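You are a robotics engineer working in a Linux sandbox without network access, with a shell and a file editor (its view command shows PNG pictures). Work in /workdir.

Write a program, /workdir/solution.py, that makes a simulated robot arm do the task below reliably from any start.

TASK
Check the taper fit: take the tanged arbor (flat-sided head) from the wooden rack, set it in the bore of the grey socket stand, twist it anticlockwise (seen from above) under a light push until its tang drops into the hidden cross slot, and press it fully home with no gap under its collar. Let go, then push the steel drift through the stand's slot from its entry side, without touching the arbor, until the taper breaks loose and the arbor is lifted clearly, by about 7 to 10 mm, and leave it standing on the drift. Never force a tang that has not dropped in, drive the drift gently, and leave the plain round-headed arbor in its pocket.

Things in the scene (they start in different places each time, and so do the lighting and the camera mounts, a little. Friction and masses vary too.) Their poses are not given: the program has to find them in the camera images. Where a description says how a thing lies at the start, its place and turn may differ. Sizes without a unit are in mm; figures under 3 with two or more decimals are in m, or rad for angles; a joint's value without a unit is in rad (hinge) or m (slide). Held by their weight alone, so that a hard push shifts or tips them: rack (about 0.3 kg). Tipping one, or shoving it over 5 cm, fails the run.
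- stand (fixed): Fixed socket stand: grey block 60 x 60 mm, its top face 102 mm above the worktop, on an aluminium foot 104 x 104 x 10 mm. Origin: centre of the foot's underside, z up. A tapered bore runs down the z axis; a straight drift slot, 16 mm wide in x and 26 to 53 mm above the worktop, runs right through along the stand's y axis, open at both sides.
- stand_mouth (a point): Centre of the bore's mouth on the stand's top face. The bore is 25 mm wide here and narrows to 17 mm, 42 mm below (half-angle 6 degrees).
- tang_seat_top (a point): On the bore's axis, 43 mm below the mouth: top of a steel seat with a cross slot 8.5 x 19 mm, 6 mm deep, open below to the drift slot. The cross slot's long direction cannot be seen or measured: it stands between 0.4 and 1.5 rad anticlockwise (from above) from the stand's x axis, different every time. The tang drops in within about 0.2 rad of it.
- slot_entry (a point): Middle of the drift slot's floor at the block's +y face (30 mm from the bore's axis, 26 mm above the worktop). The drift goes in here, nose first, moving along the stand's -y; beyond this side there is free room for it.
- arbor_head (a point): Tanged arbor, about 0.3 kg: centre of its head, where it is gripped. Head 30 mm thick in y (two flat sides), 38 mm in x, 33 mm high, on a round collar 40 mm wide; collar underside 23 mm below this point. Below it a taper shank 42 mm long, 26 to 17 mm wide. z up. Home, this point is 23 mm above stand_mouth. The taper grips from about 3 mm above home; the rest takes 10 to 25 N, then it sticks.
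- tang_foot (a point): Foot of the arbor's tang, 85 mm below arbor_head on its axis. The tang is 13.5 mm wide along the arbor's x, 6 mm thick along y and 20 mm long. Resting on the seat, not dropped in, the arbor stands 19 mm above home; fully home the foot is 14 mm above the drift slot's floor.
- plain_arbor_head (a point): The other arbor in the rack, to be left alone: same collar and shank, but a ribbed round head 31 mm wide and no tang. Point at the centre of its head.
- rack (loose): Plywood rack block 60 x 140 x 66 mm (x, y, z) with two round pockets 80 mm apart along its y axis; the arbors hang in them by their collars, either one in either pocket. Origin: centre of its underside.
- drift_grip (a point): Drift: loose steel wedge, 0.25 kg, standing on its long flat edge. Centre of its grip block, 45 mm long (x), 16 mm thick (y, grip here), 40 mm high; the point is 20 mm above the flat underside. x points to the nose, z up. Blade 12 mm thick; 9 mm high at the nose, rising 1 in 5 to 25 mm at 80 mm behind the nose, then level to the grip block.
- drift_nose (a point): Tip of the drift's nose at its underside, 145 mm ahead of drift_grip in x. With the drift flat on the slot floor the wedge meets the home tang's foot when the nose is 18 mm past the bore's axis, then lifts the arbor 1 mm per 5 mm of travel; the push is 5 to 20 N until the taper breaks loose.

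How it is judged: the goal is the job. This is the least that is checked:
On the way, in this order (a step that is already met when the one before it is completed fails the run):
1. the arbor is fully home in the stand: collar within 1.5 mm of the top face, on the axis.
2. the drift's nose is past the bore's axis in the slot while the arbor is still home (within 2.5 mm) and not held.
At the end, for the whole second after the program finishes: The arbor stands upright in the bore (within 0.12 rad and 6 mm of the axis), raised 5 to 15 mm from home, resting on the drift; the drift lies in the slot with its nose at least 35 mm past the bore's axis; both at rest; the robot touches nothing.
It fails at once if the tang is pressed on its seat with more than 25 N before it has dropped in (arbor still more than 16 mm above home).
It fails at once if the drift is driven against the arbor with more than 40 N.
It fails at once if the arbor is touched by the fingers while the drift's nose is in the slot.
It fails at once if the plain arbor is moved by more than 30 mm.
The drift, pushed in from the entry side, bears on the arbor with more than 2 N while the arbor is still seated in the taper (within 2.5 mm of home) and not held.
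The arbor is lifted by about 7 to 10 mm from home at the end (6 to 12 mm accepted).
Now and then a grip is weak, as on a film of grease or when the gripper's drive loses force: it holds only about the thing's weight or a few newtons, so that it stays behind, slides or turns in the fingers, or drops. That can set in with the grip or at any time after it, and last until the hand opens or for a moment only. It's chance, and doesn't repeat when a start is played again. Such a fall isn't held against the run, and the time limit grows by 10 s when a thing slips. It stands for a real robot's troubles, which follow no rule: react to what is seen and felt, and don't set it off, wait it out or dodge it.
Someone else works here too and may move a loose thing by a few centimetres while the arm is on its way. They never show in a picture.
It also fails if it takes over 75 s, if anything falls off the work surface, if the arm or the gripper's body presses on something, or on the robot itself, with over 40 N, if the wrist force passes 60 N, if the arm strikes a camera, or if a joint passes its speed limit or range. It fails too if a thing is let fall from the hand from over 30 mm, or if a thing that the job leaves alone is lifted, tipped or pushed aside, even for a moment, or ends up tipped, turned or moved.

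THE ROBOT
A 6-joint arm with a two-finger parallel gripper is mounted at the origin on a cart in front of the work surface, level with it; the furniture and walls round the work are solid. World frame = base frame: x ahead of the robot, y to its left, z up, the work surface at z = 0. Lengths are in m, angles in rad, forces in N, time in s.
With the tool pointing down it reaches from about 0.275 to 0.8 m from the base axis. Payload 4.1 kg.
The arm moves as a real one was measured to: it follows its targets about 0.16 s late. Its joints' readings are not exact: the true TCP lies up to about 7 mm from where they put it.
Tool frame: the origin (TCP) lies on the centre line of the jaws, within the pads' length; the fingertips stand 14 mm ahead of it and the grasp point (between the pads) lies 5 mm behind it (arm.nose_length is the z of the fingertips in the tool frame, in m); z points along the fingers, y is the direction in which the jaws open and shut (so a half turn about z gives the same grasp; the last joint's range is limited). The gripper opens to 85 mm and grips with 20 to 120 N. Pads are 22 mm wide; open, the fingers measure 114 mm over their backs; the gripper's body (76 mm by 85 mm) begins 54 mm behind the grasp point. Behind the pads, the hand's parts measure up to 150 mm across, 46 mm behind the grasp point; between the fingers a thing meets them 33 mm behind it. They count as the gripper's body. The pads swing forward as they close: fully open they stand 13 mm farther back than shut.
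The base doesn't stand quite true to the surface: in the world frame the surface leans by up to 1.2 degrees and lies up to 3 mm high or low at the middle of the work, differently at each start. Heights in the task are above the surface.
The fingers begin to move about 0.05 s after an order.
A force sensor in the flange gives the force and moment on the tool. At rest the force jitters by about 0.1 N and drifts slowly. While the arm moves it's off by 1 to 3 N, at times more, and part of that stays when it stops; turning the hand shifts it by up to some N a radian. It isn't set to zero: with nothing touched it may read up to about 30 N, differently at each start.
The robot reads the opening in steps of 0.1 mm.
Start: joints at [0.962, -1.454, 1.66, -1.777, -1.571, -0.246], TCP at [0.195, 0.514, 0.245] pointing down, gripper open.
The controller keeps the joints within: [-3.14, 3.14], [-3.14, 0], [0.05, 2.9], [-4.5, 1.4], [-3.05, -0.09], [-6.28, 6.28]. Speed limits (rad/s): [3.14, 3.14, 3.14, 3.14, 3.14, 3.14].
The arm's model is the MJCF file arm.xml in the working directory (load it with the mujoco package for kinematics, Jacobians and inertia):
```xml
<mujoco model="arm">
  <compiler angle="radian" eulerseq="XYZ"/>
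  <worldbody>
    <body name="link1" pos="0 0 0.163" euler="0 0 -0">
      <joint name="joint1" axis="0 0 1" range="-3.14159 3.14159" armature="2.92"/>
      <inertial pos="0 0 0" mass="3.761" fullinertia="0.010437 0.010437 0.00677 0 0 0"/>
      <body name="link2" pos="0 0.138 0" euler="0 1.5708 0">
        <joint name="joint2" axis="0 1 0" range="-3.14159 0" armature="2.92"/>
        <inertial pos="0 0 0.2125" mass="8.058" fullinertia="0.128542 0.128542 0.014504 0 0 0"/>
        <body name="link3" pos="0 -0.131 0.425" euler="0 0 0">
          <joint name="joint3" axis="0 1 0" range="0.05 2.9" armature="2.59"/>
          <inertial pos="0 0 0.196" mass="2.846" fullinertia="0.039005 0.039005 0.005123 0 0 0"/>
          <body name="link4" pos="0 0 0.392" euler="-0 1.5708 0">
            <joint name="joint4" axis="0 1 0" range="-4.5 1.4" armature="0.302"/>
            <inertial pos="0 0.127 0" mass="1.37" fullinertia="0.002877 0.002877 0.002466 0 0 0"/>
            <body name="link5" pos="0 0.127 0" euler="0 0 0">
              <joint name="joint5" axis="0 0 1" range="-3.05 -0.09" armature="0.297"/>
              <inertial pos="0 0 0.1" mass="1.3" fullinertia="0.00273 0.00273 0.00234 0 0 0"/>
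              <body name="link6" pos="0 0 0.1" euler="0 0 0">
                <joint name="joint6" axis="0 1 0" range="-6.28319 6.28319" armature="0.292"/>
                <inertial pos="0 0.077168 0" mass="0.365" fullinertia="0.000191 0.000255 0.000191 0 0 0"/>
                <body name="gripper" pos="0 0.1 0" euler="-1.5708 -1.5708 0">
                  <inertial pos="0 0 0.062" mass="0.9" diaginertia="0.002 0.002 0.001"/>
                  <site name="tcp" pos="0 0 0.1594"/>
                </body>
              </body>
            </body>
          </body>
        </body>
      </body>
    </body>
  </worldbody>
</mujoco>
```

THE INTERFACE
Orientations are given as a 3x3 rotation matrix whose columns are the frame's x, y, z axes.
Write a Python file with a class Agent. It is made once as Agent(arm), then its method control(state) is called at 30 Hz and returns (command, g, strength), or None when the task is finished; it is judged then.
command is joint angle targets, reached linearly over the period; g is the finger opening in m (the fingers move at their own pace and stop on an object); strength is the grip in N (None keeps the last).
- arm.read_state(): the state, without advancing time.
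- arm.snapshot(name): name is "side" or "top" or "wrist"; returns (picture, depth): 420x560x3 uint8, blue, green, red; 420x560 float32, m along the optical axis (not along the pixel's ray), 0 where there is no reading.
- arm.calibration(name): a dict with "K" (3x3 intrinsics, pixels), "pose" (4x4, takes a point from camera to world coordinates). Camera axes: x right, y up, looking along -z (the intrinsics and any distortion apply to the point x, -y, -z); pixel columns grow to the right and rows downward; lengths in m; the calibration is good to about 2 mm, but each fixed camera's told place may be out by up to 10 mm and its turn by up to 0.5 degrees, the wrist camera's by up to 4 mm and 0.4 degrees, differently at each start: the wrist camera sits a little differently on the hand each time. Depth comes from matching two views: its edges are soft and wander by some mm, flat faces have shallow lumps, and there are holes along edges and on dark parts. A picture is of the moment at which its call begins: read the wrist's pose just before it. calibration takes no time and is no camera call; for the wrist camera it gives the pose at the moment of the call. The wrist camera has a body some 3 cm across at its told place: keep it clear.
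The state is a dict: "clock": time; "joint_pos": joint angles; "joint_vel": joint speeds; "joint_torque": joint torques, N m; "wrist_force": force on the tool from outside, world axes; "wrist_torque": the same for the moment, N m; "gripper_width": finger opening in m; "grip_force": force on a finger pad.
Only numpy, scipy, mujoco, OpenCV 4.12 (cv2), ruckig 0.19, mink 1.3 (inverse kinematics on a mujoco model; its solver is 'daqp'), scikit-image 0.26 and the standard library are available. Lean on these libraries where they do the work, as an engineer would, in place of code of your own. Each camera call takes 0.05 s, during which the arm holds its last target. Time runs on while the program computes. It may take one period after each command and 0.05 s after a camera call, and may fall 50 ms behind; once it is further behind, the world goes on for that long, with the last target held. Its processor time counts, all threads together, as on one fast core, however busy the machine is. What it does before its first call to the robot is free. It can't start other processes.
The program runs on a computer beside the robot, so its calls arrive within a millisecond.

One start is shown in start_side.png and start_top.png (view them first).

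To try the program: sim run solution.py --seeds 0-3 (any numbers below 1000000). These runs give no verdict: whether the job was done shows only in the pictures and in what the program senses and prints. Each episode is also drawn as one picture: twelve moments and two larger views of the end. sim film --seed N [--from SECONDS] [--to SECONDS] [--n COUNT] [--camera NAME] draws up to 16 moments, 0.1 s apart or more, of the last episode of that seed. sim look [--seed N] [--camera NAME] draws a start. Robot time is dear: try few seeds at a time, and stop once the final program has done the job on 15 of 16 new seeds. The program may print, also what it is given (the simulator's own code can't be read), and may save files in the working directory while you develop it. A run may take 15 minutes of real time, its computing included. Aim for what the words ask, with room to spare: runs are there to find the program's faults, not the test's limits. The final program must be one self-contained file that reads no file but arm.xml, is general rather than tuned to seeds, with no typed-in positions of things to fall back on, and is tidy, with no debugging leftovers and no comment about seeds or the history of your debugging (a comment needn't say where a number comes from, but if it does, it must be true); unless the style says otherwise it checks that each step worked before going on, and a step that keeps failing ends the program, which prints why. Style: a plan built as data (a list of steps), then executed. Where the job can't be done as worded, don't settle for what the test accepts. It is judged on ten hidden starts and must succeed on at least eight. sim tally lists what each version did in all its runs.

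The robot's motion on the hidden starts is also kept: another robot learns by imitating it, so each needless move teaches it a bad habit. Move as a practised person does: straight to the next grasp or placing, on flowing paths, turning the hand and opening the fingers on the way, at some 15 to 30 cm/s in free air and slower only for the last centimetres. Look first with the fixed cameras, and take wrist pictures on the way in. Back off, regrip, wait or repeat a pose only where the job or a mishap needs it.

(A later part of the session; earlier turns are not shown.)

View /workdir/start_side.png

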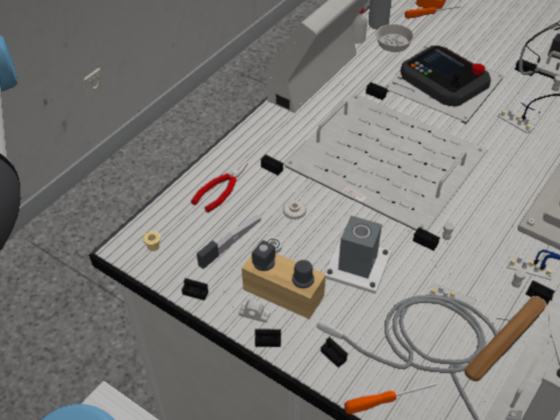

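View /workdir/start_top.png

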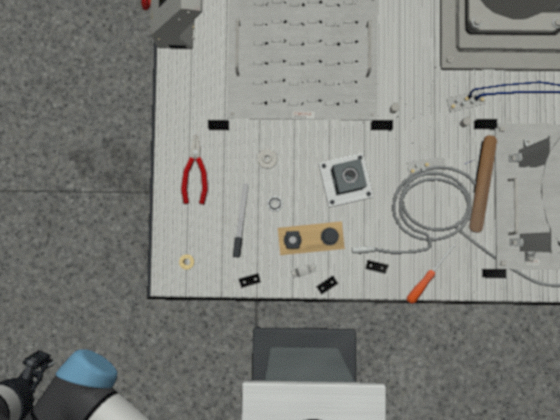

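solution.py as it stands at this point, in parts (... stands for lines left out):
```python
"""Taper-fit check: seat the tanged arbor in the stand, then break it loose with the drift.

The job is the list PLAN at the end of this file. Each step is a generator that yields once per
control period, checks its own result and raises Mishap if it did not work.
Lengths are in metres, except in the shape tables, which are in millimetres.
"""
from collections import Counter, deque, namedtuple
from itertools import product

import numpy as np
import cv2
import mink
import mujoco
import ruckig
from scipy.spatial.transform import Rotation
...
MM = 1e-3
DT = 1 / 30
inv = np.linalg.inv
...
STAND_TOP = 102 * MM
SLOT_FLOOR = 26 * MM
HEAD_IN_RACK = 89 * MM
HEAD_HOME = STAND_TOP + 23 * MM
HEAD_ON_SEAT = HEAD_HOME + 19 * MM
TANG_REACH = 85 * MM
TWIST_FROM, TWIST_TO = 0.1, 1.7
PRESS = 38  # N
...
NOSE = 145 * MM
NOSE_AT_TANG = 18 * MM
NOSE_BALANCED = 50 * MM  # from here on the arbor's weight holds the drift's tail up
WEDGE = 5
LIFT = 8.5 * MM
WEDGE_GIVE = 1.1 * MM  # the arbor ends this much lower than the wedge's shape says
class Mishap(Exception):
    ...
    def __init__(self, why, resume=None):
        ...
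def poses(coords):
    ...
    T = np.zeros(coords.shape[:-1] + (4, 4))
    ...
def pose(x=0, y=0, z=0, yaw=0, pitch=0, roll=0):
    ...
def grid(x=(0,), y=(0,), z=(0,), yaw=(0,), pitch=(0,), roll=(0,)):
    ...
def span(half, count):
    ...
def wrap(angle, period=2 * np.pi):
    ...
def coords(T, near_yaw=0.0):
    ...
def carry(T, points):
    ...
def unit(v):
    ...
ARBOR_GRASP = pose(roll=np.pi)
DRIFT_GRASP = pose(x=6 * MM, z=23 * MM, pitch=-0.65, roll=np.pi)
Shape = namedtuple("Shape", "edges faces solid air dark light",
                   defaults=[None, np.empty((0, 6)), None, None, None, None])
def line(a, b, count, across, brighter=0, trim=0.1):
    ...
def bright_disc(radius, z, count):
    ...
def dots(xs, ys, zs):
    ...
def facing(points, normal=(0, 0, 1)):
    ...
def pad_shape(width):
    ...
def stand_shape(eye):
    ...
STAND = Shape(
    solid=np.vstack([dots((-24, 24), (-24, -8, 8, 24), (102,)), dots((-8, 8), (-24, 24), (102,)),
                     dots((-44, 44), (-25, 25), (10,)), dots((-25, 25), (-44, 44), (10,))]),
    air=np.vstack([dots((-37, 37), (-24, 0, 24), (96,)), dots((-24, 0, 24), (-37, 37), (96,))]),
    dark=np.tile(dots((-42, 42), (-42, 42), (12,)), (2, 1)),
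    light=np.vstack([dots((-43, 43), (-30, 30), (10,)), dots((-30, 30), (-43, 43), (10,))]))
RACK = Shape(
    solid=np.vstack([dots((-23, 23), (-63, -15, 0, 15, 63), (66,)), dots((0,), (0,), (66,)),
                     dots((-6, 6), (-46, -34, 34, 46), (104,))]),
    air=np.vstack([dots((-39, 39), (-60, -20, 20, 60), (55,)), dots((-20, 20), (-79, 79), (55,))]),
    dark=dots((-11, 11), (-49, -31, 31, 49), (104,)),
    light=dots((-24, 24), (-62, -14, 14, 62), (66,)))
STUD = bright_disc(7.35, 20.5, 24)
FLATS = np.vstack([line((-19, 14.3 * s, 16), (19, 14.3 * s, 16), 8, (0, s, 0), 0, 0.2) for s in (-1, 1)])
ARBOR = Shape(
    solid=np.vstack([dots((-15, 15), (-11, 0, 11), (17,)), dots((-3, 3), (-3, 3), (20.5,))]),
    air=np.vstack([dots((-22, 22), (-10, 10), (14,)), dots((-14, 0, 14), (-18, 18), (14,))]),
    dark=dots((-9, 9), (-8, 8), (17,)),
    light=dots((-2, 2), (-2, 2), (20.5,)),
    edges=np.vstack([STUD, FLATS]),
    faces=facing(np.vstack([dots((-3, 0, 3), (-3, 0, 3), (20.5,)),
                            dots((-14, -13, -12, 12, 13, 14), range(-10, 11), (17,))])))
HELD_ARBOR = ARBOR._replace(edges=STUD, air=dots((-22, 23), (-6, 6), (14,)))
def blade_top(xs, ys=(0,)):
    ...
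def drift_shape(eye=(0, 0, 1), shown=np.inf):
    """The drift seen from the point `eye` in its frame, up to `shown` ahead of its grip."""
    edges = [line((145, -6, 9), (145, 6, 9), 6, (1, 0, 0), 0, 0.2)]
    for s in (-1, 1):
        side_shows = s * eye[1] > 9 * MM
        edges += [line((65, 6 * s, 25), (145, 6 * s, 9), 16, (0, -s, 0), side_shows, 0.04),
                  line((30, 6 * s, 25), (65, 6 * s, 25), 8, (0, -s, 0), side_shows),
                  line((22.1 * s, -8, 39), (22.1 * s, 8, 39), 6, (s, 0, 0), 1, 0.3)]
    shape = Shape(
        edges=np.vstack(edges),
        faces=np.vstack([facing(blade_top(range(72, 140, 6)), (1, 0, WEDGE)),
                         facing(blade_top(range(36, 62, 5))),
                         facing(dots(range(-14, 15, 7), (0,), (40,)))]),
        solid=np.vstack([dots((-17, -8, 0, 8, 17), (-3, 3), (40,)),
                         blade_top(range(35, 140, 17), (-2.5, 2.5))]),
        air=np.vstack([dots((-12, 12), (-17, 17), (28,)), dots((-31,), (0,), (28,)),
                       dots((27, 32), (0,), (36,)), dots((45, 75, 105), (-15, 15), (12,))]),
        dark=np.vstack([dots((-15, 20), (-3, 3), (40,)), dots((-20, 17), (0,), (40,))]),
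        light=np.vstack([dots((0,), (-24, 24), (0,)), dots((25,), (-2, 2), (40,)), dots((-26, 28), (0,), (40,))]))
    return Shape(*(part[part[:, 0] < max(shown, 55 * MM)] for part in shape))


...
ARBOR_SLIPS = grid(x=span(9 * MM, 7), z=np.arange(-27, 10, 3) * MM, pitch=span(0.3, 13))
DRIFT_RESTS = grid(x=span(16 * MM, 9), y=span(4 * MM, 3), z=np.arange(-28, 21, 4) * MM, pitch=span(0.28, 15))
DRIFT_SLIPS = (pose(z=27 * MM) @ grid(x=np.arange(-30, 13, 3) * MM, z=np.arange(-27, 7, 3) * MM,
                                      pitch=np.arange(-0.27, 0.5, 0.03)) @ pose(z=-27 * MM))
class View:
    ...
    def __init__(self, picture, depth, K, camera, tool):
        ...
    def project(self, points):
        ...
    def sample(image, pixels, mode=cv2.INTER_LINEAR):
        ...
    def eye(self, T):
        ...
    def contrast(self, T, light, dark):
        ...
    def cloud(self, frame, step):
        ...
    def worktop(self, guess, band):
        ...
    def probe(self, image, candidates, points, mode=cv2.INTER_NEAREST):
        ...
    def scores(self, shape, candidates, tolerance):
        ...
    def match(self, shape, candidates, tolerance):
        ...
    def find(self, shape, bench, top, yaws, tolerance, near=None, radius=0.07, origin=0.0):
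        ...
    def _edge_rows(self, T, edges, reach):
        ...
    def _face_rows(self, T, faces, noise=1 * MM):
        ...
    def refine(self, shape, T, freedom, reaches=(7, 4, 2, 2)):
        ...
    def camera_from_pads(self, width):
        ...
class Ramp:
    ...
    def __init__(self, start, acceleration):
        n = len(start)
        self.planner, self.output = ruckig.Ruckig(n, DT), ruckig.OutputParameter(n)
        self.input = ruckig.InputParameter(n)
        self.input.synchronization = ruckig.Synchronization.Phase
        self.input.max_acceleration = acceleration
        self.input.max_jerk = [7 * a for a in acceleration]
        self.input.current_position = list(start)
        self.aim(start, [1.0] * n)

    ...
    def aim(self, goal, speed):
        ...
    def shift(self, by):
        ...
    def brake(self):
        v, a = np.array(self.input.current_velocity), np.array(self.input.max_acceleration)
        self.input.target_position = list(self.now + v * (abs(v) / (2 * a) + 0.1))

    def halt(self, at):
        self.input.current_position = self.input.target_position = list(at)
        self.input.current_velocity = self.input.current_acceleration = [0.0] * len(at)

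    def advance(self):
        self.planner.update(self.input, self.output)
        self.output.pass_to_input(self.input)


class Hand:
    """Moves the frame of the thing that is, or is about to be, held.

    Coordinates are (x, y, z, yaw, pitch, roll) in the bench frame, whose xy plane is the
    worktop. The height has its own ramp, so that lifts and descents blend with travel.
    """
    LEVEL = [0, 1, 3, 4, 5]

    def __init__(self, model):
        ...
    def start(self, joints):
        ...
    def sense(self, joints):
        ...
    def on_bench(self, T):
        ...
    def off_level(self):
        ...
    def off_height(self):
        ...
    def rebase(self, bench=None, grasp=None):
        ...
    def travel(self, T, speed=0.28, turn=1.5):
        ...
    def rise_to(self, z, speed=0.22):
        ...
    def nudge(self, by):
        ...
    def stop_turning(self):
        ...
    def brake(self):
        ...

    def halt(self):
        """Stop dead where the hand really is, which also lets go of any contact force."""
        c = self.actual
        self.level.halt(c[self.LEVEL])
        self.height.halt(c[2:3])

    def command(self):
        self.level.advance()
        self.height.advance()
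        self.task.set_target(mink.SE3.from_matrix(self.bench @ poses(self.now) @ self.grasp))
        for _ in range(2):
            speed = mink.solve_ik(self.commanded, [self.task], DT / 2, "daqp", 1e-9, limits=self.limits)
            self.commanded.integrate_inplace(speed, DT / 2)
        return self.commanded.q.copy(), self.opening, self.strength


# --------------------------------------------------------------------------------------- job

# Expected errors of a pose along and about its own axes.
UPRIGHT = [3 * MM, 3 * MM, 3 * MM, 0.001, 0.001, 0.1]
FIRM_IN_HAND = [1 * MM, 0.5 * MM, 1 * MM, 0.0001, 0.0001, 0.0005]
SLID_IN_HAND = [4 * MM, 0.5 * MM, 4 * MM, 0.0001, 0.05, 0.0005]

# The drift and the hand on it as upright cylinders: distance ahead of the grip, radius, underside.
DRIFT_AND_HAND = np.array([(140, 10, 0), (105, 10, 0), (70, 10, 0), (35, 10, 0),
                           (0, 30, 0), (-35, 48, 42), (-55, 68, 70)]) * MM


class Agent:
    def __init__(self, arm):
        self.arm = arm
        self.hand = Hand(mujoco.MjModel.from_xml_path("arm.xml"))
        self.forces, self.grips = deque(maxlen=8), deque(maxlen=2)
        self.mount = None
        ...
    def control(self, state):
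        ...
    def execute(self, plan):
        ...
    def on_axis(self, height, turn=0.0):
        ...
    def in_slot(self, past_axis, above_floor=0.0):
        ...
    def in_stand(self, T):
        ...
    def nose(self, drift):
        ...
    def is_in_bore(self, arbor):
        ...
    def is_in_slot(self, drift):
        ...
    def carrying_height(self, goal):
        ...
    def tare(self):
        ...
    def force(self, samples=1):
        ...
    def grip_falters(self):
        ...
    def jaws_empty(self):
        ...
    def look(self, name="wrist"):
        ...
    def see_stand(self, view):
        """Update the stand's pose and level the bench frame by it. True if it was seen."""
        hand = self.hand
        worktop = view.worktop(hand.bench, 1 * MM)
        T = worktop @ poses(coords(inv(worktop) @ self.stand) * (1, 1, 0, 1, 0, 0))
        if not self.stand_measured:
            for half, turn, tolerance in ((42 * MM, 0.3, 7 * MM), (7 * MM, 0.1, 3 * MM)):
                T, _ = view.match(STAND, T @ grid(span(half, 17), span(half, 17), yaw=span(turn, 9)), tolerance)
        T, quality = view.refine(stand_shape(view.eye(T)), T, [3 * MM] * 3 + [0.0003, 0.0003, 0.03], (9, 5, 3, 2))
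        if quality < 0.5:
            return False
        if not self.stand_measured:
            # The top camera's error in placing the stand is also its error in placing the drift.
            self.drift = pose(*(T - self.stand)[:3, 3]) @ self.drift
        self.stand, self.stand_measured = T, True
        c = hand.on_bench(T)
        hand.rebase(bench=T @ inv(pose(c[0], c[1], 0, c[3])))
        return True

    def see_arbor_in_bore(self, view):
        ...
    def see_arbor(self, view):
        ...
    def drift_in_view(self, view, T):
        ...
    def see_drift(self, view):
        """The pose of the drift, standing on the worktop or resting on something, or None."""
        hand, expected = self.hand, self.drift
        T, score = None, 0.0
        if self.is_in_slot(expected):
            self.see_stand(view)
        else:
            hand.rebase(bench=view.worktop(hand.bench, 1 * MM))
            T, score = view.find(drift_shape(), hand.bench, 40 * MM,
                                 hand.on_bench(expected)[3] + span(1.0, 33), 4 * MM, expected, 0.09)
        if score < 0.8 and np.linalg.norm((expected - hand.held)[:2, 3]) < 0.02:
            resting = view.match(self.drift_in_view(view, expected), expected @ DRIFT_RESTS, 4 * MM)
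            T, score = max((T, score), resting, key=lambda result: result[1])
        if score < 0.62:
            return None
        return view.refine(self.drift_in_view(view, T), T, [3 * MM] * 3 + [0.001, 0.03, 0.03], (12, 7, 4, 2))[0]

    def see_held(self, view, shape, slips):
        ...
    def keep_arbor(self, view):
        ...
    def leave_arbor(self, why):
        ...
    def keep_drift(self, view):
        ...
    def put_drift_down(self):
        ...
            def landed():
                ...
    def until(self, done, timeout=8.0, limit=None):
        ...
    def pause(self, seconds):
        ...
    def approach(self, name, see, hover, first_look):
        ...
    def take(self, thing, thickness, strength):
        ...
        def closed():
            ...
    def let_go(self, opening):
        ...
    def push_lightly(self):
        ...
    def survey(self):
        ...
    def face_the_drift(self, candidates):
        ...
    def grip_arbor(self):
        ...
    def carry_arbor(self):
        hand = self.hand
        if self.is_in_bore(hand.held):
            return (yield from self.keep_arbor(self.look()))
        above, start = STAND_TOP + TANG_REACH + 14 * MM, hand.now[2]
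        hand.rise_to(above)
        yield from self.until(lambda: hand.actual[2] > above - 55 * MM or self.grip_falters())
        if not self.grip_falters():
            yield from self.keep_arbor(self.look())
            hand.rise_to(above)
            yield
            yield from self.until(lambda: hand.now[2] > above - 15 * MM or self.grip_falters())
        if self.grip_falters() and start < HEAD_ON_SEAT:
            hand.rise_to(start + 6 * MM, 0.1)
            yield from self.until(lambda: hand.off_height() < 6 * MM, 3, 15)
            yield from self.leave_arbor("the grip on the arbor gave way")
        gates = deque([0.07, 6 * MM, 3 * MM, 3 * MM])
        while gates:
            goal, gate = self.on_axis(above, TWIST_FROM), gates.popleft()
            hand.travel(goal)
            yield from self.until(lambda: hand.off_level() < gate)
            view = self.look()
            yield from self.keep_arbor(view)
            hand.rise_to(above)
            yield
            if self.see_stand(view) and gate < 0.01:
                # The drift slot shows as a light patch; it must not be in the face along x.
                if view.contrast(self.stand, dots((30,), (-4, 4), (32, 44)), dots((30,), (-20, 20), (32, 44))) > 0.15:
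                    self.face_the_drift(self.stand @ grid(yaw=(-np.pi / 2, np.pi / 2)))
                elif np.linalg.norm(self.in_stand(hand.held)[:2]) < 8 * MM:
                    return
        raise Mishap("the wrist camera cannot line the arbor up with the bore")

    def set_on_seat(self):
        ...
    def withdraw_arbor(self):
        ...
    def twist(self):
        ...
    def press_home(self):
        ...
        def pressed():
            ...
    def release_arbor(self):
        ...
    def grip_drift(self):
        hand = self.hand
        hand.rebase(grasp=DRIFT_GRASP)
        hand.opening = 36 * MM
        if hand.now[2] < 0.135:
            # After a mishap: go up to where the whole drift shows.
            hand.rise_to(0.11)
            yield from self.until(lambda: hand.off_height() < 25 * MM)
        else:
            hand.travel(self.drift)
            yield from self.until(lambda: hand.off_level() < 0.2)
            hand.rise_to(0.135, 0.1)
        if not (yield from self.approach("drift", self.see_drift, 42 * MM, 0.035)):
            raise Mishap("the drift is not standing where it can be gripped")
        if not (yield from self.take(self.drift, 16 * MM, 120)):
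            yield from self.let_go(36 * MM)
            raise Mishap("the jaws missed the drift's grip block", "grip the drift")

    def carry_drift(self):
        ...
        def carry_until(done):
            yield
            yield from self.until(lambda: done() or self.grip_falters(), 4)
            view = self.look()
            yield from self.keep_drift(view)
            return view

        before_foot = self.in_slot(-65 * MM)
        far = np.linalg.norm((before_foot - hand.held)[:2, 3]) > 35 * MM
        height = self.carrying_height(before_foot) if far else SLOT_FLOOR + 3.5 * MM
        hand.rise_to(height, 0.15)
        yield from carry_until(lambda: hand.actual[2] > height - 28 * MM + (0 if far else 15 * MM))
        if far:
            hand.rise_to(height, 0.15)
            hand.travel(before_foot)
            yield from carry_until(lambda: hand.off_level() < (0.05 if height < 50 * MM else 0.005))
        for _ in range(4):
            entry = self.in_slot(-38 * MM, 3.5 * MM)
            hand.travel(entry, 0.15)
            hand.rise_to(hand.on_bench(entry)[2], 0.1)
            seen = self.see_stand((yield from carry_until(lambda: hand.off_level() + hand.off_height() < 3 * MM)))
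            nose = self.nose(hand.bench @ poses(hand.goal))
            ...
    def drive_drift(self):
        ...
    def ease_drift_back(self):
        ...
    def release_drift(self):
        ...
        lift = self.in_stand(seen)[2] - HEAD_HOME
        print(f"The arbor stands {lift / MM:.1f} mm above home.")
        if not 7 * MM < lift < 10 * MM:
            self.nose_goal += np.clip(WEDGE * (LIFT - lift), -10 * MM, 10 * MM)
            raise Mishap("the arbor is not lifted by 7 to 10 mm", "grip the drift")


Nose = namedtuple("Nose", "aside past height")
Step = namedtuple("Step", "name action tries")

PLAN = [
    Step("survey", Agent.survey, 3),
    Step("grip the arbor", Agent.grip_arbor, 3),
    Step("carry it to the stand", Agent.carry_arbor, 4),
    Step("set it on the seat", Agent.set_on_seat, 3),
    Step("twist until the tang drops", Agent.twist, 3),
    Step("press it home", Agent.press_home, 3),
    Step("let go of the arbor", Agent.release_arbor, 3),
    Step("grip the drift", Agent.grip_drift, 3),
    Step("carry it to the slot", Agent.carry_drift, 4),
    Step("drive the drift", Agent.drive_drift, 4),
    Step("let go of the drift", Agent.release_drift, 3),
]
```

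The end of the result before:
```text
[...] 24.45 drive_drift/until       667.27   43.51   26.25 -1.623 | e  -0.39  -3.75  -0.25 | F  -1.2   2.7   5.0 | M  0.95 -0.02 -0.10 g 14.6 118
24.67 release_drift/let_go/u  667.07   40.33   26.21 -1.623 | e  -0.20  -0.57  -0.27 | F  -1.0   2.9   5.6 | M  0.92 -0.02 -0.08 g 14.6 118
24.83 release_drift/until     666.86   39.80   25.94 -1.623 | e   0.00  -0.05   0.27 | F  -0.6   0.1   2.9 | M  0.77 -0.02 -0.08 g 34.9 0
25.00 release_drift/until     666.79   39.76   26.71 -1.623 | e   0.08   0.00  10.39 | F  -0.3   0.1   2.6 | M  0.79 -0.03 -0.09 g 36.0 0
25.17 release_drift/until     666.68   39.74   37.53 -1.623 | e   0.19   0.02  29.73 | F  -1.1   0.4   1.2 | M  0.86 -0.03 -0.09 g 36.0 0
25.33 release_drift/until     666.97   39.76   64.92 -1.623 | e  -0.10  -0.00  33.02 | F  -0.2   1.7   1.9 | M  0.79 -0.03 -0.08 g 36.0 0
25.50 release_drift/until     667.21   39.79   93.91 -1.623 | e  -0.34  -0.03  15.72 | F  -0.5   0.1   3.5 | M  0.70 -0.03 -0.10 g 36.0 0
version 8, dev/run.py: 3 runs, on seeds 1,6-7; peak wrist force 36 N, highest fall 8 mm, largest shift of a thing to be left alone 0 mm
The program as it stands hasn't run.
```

```bash
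cd /workdir && cat > dev/rk.py <<'E'
import sys;sys.path.insert(0,'.')
import numpy as np,solution as S,ruckig
def run(mode,seed):
    r=np.random.default_rng(seed)
    R=S.Ramp([0.175],[0.8])
    if mode&2: R.input.synchronization=ruckig.Synchronization.No
    def adv():
        if mode&1: R.planner.reset()
        R.advance()
    R.aim([0.135],[0.1])
    for _ in range(r.integers(5,25)): adv()
    R.aim([0.042+r.normal()*1e-3],[0.12])
    for _ in range(r.integers(1,15)): adv()
    R.shift(np.array([r.normal()*2e-4]))
    R.aim([r.normal()*1e-3],[0.12]);n=0
    while abs(R.now-R.goal)[0]>1e-4 and n<300: adv();n+=1
    return n
a=np.array([[run(m,s) for m in range(4)] for s in range(1500)])
print(a.mean(0),a.max(0),(a-a.min(1)[:,None]>2).sum(0))
E
python dev/rk.py
```

```text
[36.22866667 35.40533333 36.22866667 35.40533333] [79 46 79 46] [43  0 43  0]
```

```bash
cd /workdir && cat > dev/rk2.py <<'E'
import sys;sys.path.insert(0,'.')
import numpy as np,solution as S,ruckig
def run(mode,seed):
    r=np.random.default_rng(seed)
    R=S.Ramp([0]*5,[0.8,0.8,4,3,3]);dev=0
    def adv():
        if mode&1: R.planner.reset()
        R.advance()
    g=r.normal(size=5)*(.2,.2,.6,.01,.01)
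    R.aim(g,[.25,.25,1.5,1.5,1.5]);n=0
    while np.linalg.norm((R.now-R.goal)[:2])>.05 and n<300:
        adv();n+=1;dev=max(dev,abs(R.now[0]*g[1]-R.now[1]*g[0])/np.hypot(*g[:2]))
    R.shift(r.normal(size=5)*2e-4)
    R.aim(g+r.normal(size=5)*(.005,.005,.05,.003,.003),[.25,.25,1.5,1.5,1.5])
    while abs(R.now-R.goal).max()>1e-4 and n<300: adv();n+=1
    return n,dev
a=np.array([[run(m,s) for m in range(2)] for s in range(1000)])
print(a.mean(0),a.max(0),(a[...,0]-a[...,0].min(1)[:,None]>2).sum(0))
E
python dev/rk2.py
```

```text
Traceback (most recent call last):
  File "/workdir/dev/rk2.py", line 17, in <module>
    a=np.array([[run(m,s) for m in range(2)] for s in range(1000)])
                 ~~~^^^^^
  File "/workdir/dev/rk2.py", line 15, in run
    while abs(R.now-R.goal).max()>1e-4 and n<300: adv();n+=1
                                                  ~~~^^
  File "/workdir/dev/rk2.py", line 8, in adv
    R.advance()
    ~~~~~~~~~^^
  File "/workdir/solution.py", line 421, in advance
    self.planner.update(self.input, self.output)
    ~~~~~~~~~~~~~~~~~~~^^^^^^^^^^^^^^^^^^^^^^^^^
ruckig.RuckigError: 
[ruckig] error in step 2 in dof: 0 for t sync: 0.106713 input: 
inp.synchronization = Synchronization.Phase
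inp.current_position = [0.05587735575948505, 0.04516342169216486, 0.4312254244793039, -0.001864855921952617, -0.006878967583791085]
inp.current_velocity = [0.03188540211205636, 0.03185214656827529, -0.1030610462316017, -0.002072820197771386, -0.008064970687501036]
inp.current_acceleration = [-0.5975922553506129, -0.5702989561602061, 0.4753952567623114, 0, 0]
inp.target_position = [0.05701155036430081, 0.04629758928348342, 0.4263974467329408, -0.002065458974216887, -0.007581554067523806]
inp.target_velocity = [0, 0, 0, 0, 0]
inp.target_acceleration = [0, 0, 0, 0, 0]
inp.max_velocity = [0.25, 0.25, 1.5, 1.5, 1.5]
inp.max_acceleration = [0.8, 0.8, 4, 3, 3]
inp.max_jerk = [5.600000000000001, 5.600000000000001, 28, 21, 21]
inp.max_position = [inf, inf, inf, inf, inf]
inp.min_position = [-inf, -inf, -inf, -inf, -inf]
```

```bash
cd /workdir && python - <<'E'
s=open('solution.py').read()
s=s.replace('''        self.input.synchronization = ruckig.Synchronization.Phase
        self.input.max_acc''','''        self.input.max_acc''')
s=s.replace('''    def advance(self):
        self.planner.update(self.input, self.output)
        self.output.pass_to_input(self.input)
''','''    def advance(self):
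        """Plan afresh and go one period on: along a straight line, unless that has no solution."""
        for mode in (ruckig.Synchronization.Phase, ruckig.Synchronization.No):
            self.input.synchronization = mode
            self.planner.reset()
            with suppress(ruckig.RuckigError):
                self.planner.update(self.input, self.output)
                return self.output.pass_to_input(self.input)
''')
s=s.replace("from itertools import product","from contextlib import suppress\nfrom itertools import product")
s=s.replace("hand.rise_to(0.135, 0.1)","hand.rise_to(0.135, 0.05)")
open('solution.py','w').write(s)
E
cat > dev/rk2.py <<'E'
import sys;sys.path.insert(0,'.')
import numpy as np,solution as S,ruckig
def run(mode,seed):
    r=np.random.default_rng(seed)
    R=S.Ramp([0]*5,[0.8,0.8,4,3,3]);dev=0;P=[R.now];stuck=[0,0]
    def adv():
        b=R.now
        if mode: R.advance();stuck[1]+=R.input.synchronization!=ruckig.Synchronization.Phase
        else:
            R.input.synchronization=ruckig.Synchronization.Phase
            R.planner.update(R.input,R.output);R.output.pass_to_input(R.input)
        stuck[0]+=(b==R.now).all();P.append(R.now)
    g=r.normal(size=5)*(.2,.2,.6,.01,.01)
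    R.aim(g,[.25,.25,1.5,1.5,1.5]);n=0
    while np.linalg.norm((R.now-R.goal)[:2])>.05 and n<300:
        adv();n+=1;dev=max(dev,abs(R.now[0]*g[1]-R.now[1]*g[0])/np.hypot(*g[:2]))
    R.shift(r.normal(size=5)*2e-4)
    R.aim(g+r.normal(size=5)*(.005,.005,.05,.003,.003),[.25,.25,1.5,1.5,1.5])
    while abs(R.now-R.goal).max()>1e-4 and n<300: adv();n+=1
    return n,dev,*stuck,np.array(P)
A=[];d=[]
for s in range(3000):
    try: a=run(0,s)
    except ruckig.RuckigError: print('err',s);continue
    b=run(1,s);A.append([a[:4],b[:4]]);m=min(len(a[4]),len(b[4]));d.append(abs(a[4][:m]-b[4][:m])[:,:2].max())
a=np.array(A);np.set_printoptions(suppress=True)
print(a.mean(0),a.max(0),(a[...,0]-a[...,0].min(1)[:,None]>2).sum(0),np.percentile(d,[50,90,99,100]))
E
python dev/rk2.py; python dev/rk.py
```

```text
[[44.39633333  0.00007484  0.          0.        ]
 [44.71433333  0.00312651  0.          0.00466667]] [[128.           0.00611588   0.           0.        ]
 [128.           0.0169386    0.           1.        ]] [ 29 138] [0.00430733 0.00917454 0.01583589 0.01984554]
[35.40533333 35.40533333 35.40533333 35.40533333] [46 46 46 46] [0 0 0 0]
```

```bash
cd /workdir && python - <<'E'
s=open('solution.py').read()
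s=s.replace('''        """Plan afresh and go one period on: along a straight line, unless that has no solution."""
        for mode in (ruckig.Synchronization.Phase, ruckig.Synchronization.No):
            self.input.synchronization = mode
            self.planner.reset()
''','''        """Go one period on, with the coordinates in step unless that has no solution."""
        if len(self.now) == 1:
            self.planner.reset()  # a plan made at top speed can be a slow one, so it is not kept
        for mode in (ruckig.Synchronization.Phase, ruckig.Synchronization.No):
            self.input.synchronization = mode
''')
open('solution.py','w').write(s)
E
python dev/rk2.py; python dev/rk.py; python -m pyflakes solution.py 2>&1 | head; awk 'length>112{print FILENAME": "FNR": "length}' solution.py
python - <<'E'
import re
s=open('/workdir/solution.py').read()
for n in set(re.findall(r'^\s*def (\w+)',s,re.M))|set(re.findall(r'^([A-Z_a-z]+) =',s,re.M)):
    if len(re.findall(r'\b'+n+r'\b',s))<2: print('unused',n)
E
```

```text
[[44.39633333  0.00007484  0.          0.        ]
 [44.39633333  0.00007484  0.          0.        ]] [[128.           0.00611588   0.           0.        ]
 [128.           0.00611588   0.           0.        ]] [0 0] [0. 0. 0. 0.]
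[35.40533333 35.40533333 35.40533333 35.40533333] [46 46 46 46] [0 0 0 0]
solution.py: 207: 114
solution.py: 637: 114
solution.py: 910: 118
solution.py: 1059: 114
```

```bash
cd /workdir && cat > dev/moved.py <<'E'
import sys,pickle,glob;sys.path.insert(0,'.')
import numpy as np
for f in sorted(glob.glob('data*/r_*.pkl')):
    try: sh,log,im,dp=pickle.load(open(f,'rb'))
    except Exception as e: print(f,e);continue
    print(f)
    for n in('arbor','drift'):
        p=None;o=[]
        for s in sh:
            T=s.get(n)
            if T is None: continue
            if p is not None and np.linalg.norm((T-p)[:3,3])>1e-4: o.append('%s@%.1f %.0f'%(q['tag'].split('/')[0][:9],q['t'],1e3*np.linalg.norm((T-p)[:2,3]))+' (z%.0f d%.0f)'%(q['tool'][2,3]*1e3,1e3*np.linalg.norm((q['tool']-T)[:2,3])))
            p=T;q=s
        print('  ',n,o[:5])
E
python dev/moved.py
```

```text
data/r_135792.pkl
   arbor ['grip_arbo@2.4 12 (z188 d98)', 'grip_arbo@2.9 1 (z170 d7)', 'set_on_se@7.3 192 (z149 d1)', 'grip_arbo@8.4 0 (z146 d1)', 'grip_arbo@8.8 0 (z160 d0)']
   drift ['carry_arb@5.5 10 (z202 d258)', 'grip_drif@16.2 4 (z191 d99)', 'grip_drif@16.8 0 (z143 d15)', 'carry_dri@21.2 1 (z27 d5)', 'drive_dri@26.6 211 (z53 d15)']
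data/r_14949.pkl
   arbor ['grip_arbo@2.2 20 (z195 d105)', 'grip_arbo@2.8 1 (z165 d5)', 'release_a@12.6 186 (z155 d0)']
   drift ['carry_arb@5.4 19 (z201 d249)', 'grip_drif@14.1 3 (z170 d36)', 'grip_drif@14.2 1 (z161 d15)', 'carry_dri@17.1 34 (z63 d7)', 'grip_drif@18.9 7 (z132 d15)']
data/r_31611.pkl
   arbor ['grip_arbo@2.9 8 (z199 d88)', 'grip_arbo@3.5 1 (z165 d2)', 'release_a@13.0 197 (z157 d1)']
   drift ['carry_arb@6.2 5 (z199 d337)', 'grip_drif@14.5 9 (z170 d42)', 'grip_drif@14.9 0 (z158 d11)', 'drive_dri@24.6 290 (z52 d6)']
data/r_4559.pkl
   arbor ['grip_arbo@2.3 13 (z209 d88)', 'grip_arbo@2.8 1 (z194 d5)', 'grip_arbo@6.4 0 (z93 d0)', 'release_a@16.2 180 (z154 d0)']
   drift ['carry_arb@8.8 13 (z198 d273)', 'grip_drif@17.5 24 (z191 d89)', 'grip_drif@18.0 2 (z144 d5)', 'drive_dri@29.5 198 (z24 d33)', 'drive_dri@36.9 116 (z48 d8)']
data/r_53342.pkl
   arbor ['grip_arbo@2.3 4 (z199 d83)', 'grip_arbo@2.8 1 (z182 d7)', 'release_a@11.7 227 (z154 d1)']
   drift ['carry_arb@5.7 4 (z197 d266)', 'grip_drif@12.9 33 (z189 d137)', 'grip_drif@13.5 0 (z129 d11)', 'carry_dri@18.4 112 (z23 d3)', 'drive_dri@26.3 189 (z49 d6)']
data/r_55432.pkl
   arbor ['grip_arbo@2.5 8 (z200 d86)', 'grip_arbo@3.3 1 (z151 d2)', 'release_a@14.8 170 (z155 d1)']
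   drift ['carry_arb@5.9 5 (z201 d296)', 'grip_drif@16.4 8 (z173 d38)', 'grip_drif@16.6 0 (z162 d12)', 'carry_dri@20.0 209 (z62 d50)', 'drive_dri@29.0 133 (z49 d7)']
data_a/r_135792.pkl
   arbor ['grip_arbo@2.4 12 (z188 d98)', 'grip_arbo@2.9 1 (z171 d7)', 'release_a@13.0 192 (z158 d0)']
   drift ['carry_arb@5.5 10 (z202 d258)', 'grip_drif@14.4 4 (z191 d56)', 'grip_drif@14.7 0 (z166 d10)', 'drive_dri@23.8 248 (z51 d3)']
data_a/r_23018.pkl
   arbor ['grip_arbo@2.7 4 (z197 d82)', 'grip_arbo@3.2 1 (z179 d5)', 'grip_arbo@5.5 1 (z146 d2)', 'release_a@13.9 155 (z153 d1)']
   drift ['carry_arb@8.3 6 (z198 d277)', 'grip_drif@15.5 9 (z167 d12)', 'grip_drif@15.8 0 (z141 d6)', 'drive_dri@24.7 219 (z48 d6)']
data_a/r_53342.pkl
   arbor ['grip_arbo@2.2 3 (z199 d83)', 'grip_arbo@2.7 1 (z183 d7)', 'release_a@11.6 227 (z154 d1)']
   drift ['carry_arb@5.7 4 (z197 d266)', 'grip_drif@13.3 32 (z162 d39)', 'grip_drif@13.9 0 (z105 d9)', 'drive_dri@22.4 280 (z49 d2)']
data_a/r_55432.pkl
   arbor ['grip_arbo@2.5 8 (z200 d86)', 'grip_arbo@3.4 1 (z147 d2)', 'release_a@14.3 170 (z157 d1)']
   drift ['carry_arb@6.0 5 (z201 d303)', 'grip_drif@15.8 13 (z191 d51)', 'grip_drif@16.3 1 (z150 d4)', 'drive_dri@24.8 262 (z51 d2)']
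```

```bash
cd /workdir && python - <<'E'
s=open('solution.py').read()
def rep(a,b):
    global s
    assert s.count(a)==1,a
    s=s.replace(a,b)
rep('''light=np.vstack([dots((0,), (-24, 24), (0,)), dots((25,), (-2, 2), (40,)), dots((-26, 28), (0,), (40,))]))''',
'''light=np.vstack([dots((0,), (-24, 24), (0,)), dots((25,), (-2, 2), (40,)),
                         dots((-26, 28), (0,), (40,))]))''')
rep('''        T, quality = view.refine(stand_shape(view.eye(T)), T, [3 * MM] * 3 + [0.0003, 0.0003, 0.03], (9, 5, 3, 2))
''','''        T, quality = view.refine(stand_shape(view.eye(T)), T, ON_WORKTOP, (9, 5, 3, 2))
''')
rep('''        return view.refine(self.drift_in_view(view, T), T, [3 * MM] * 3 + [0.001, 0.03, 0.03], (12, 7, 4, 2))[0]
''','''        return view.refine(self.drift_in_view(view, T), T, ON_ITS_EDGE, (12, 7, 4, 2))[0]
''')
rep('''UPRIGHT = [3''','''ON_WORKTOP = [3 * MM, 3 * MM, 3 * MM, 0.0003, 0.0003, 0.03]
ON_ITS_EDGE = [3 * MM, 3 * MM, 3 * MM, 0.001, 0.03, 0.03]
UPRIGHT = [3''')
rep('''                if view.contrast(self.stand, dots((30,), (-4, 4), (32, 44)), dots((30,), (-20, 20), (32, 44))) > 0.15:
''','''                middle, beside = dots((30,), (-4, 4), (32, 44)), dots((30,), (-20, 20), (32, 44))
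                if view.contrast(self.stand, middle, beside) > 0.15:
''')
rep('''            seen = self.see_stand((yield from carry_until(lambda: hand.off_level() + hand.off_height() < 3 * MM)))
''','''            view = yield from carry_until(lambda: hand.off_level() + hand.off_height() < 3 * MM)
            seen = self.see_stand(view)
''')
rep('''Nose = namedtuple("Nose", "aside past height")
Step =''','''Step =''')
rep('''                           (0, 30, 0), (-35, 48, 42), (-55, 68, 70)]) * MM
''','''                           (0, 30, 0), (-35, 48, 42), (-55, 68, 70)]) * MM

Nose = namedtuple("Nose", "aside past height")
''')
rep('''    def command(self):''','''    def command(self):''')
open('solution.py','w').write(s)
E
python -c "import solution" && time sim run solution.py --seeds 100-103 2>&1 | tail -50
```

```text
seed 100: ran (27.75 s)
  peaks (forces smoothed over 0.04 s; joint_speed as a share of its limit): {'wrist_N': 35.89, 'joint_speed': 0.52}
  printed:
    Gap under the collar: -0.1 mm.
    The arbor stands 8.9 mm above home.
seed 101: ran (25.73 s)
  peaks (forces smoothed over 0.04 s; joint_speed as a share of its limit): {'wrist_N': 36.34, 'joint_speed': 0.53}
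  printed:
    Gap under the collar: 0.0 mm.
    The arbor stands 9.1 mm above home.
seed 102: ran (26.47 s)
  peaks (forces smoothed over 0.04 s; joint_speed as a share of its limit): {'wrist_N': 34.96, 'joint_speed': 0.59}; upsets: ['drift was moved 26 mm at 1.8 s']
  printed:
    Gap under the collar: 0.3 mm.
    The arbor stands 9.0 mm above home.
seed 103: ran (27.12 s)
  peaks (forces smoothed over 0.04 s; joint_speed as a share of its limit): {'wrist_N': 35.28, 'joint_speed': 0.65}; upsets: ['drift was moved 18 mm at 1.4 s']
  printed:
    Gap under the collar: 0.4 mm.
    The arbor stands 8.9 mm above home.
seed 100 drawn, picture: /workdir/pics/film_28_100.png
seed 101 drawn, picture: /workdir/pics/film_28_101.png
seed 102 drawn, picture: /workdir/pics/film_28_102.png
seed 103 drawn, picture: /workdir/pics/film_28_103.png
4 run

real	1m16.447s
user	0m0.033s
sys	0m0.007s
```

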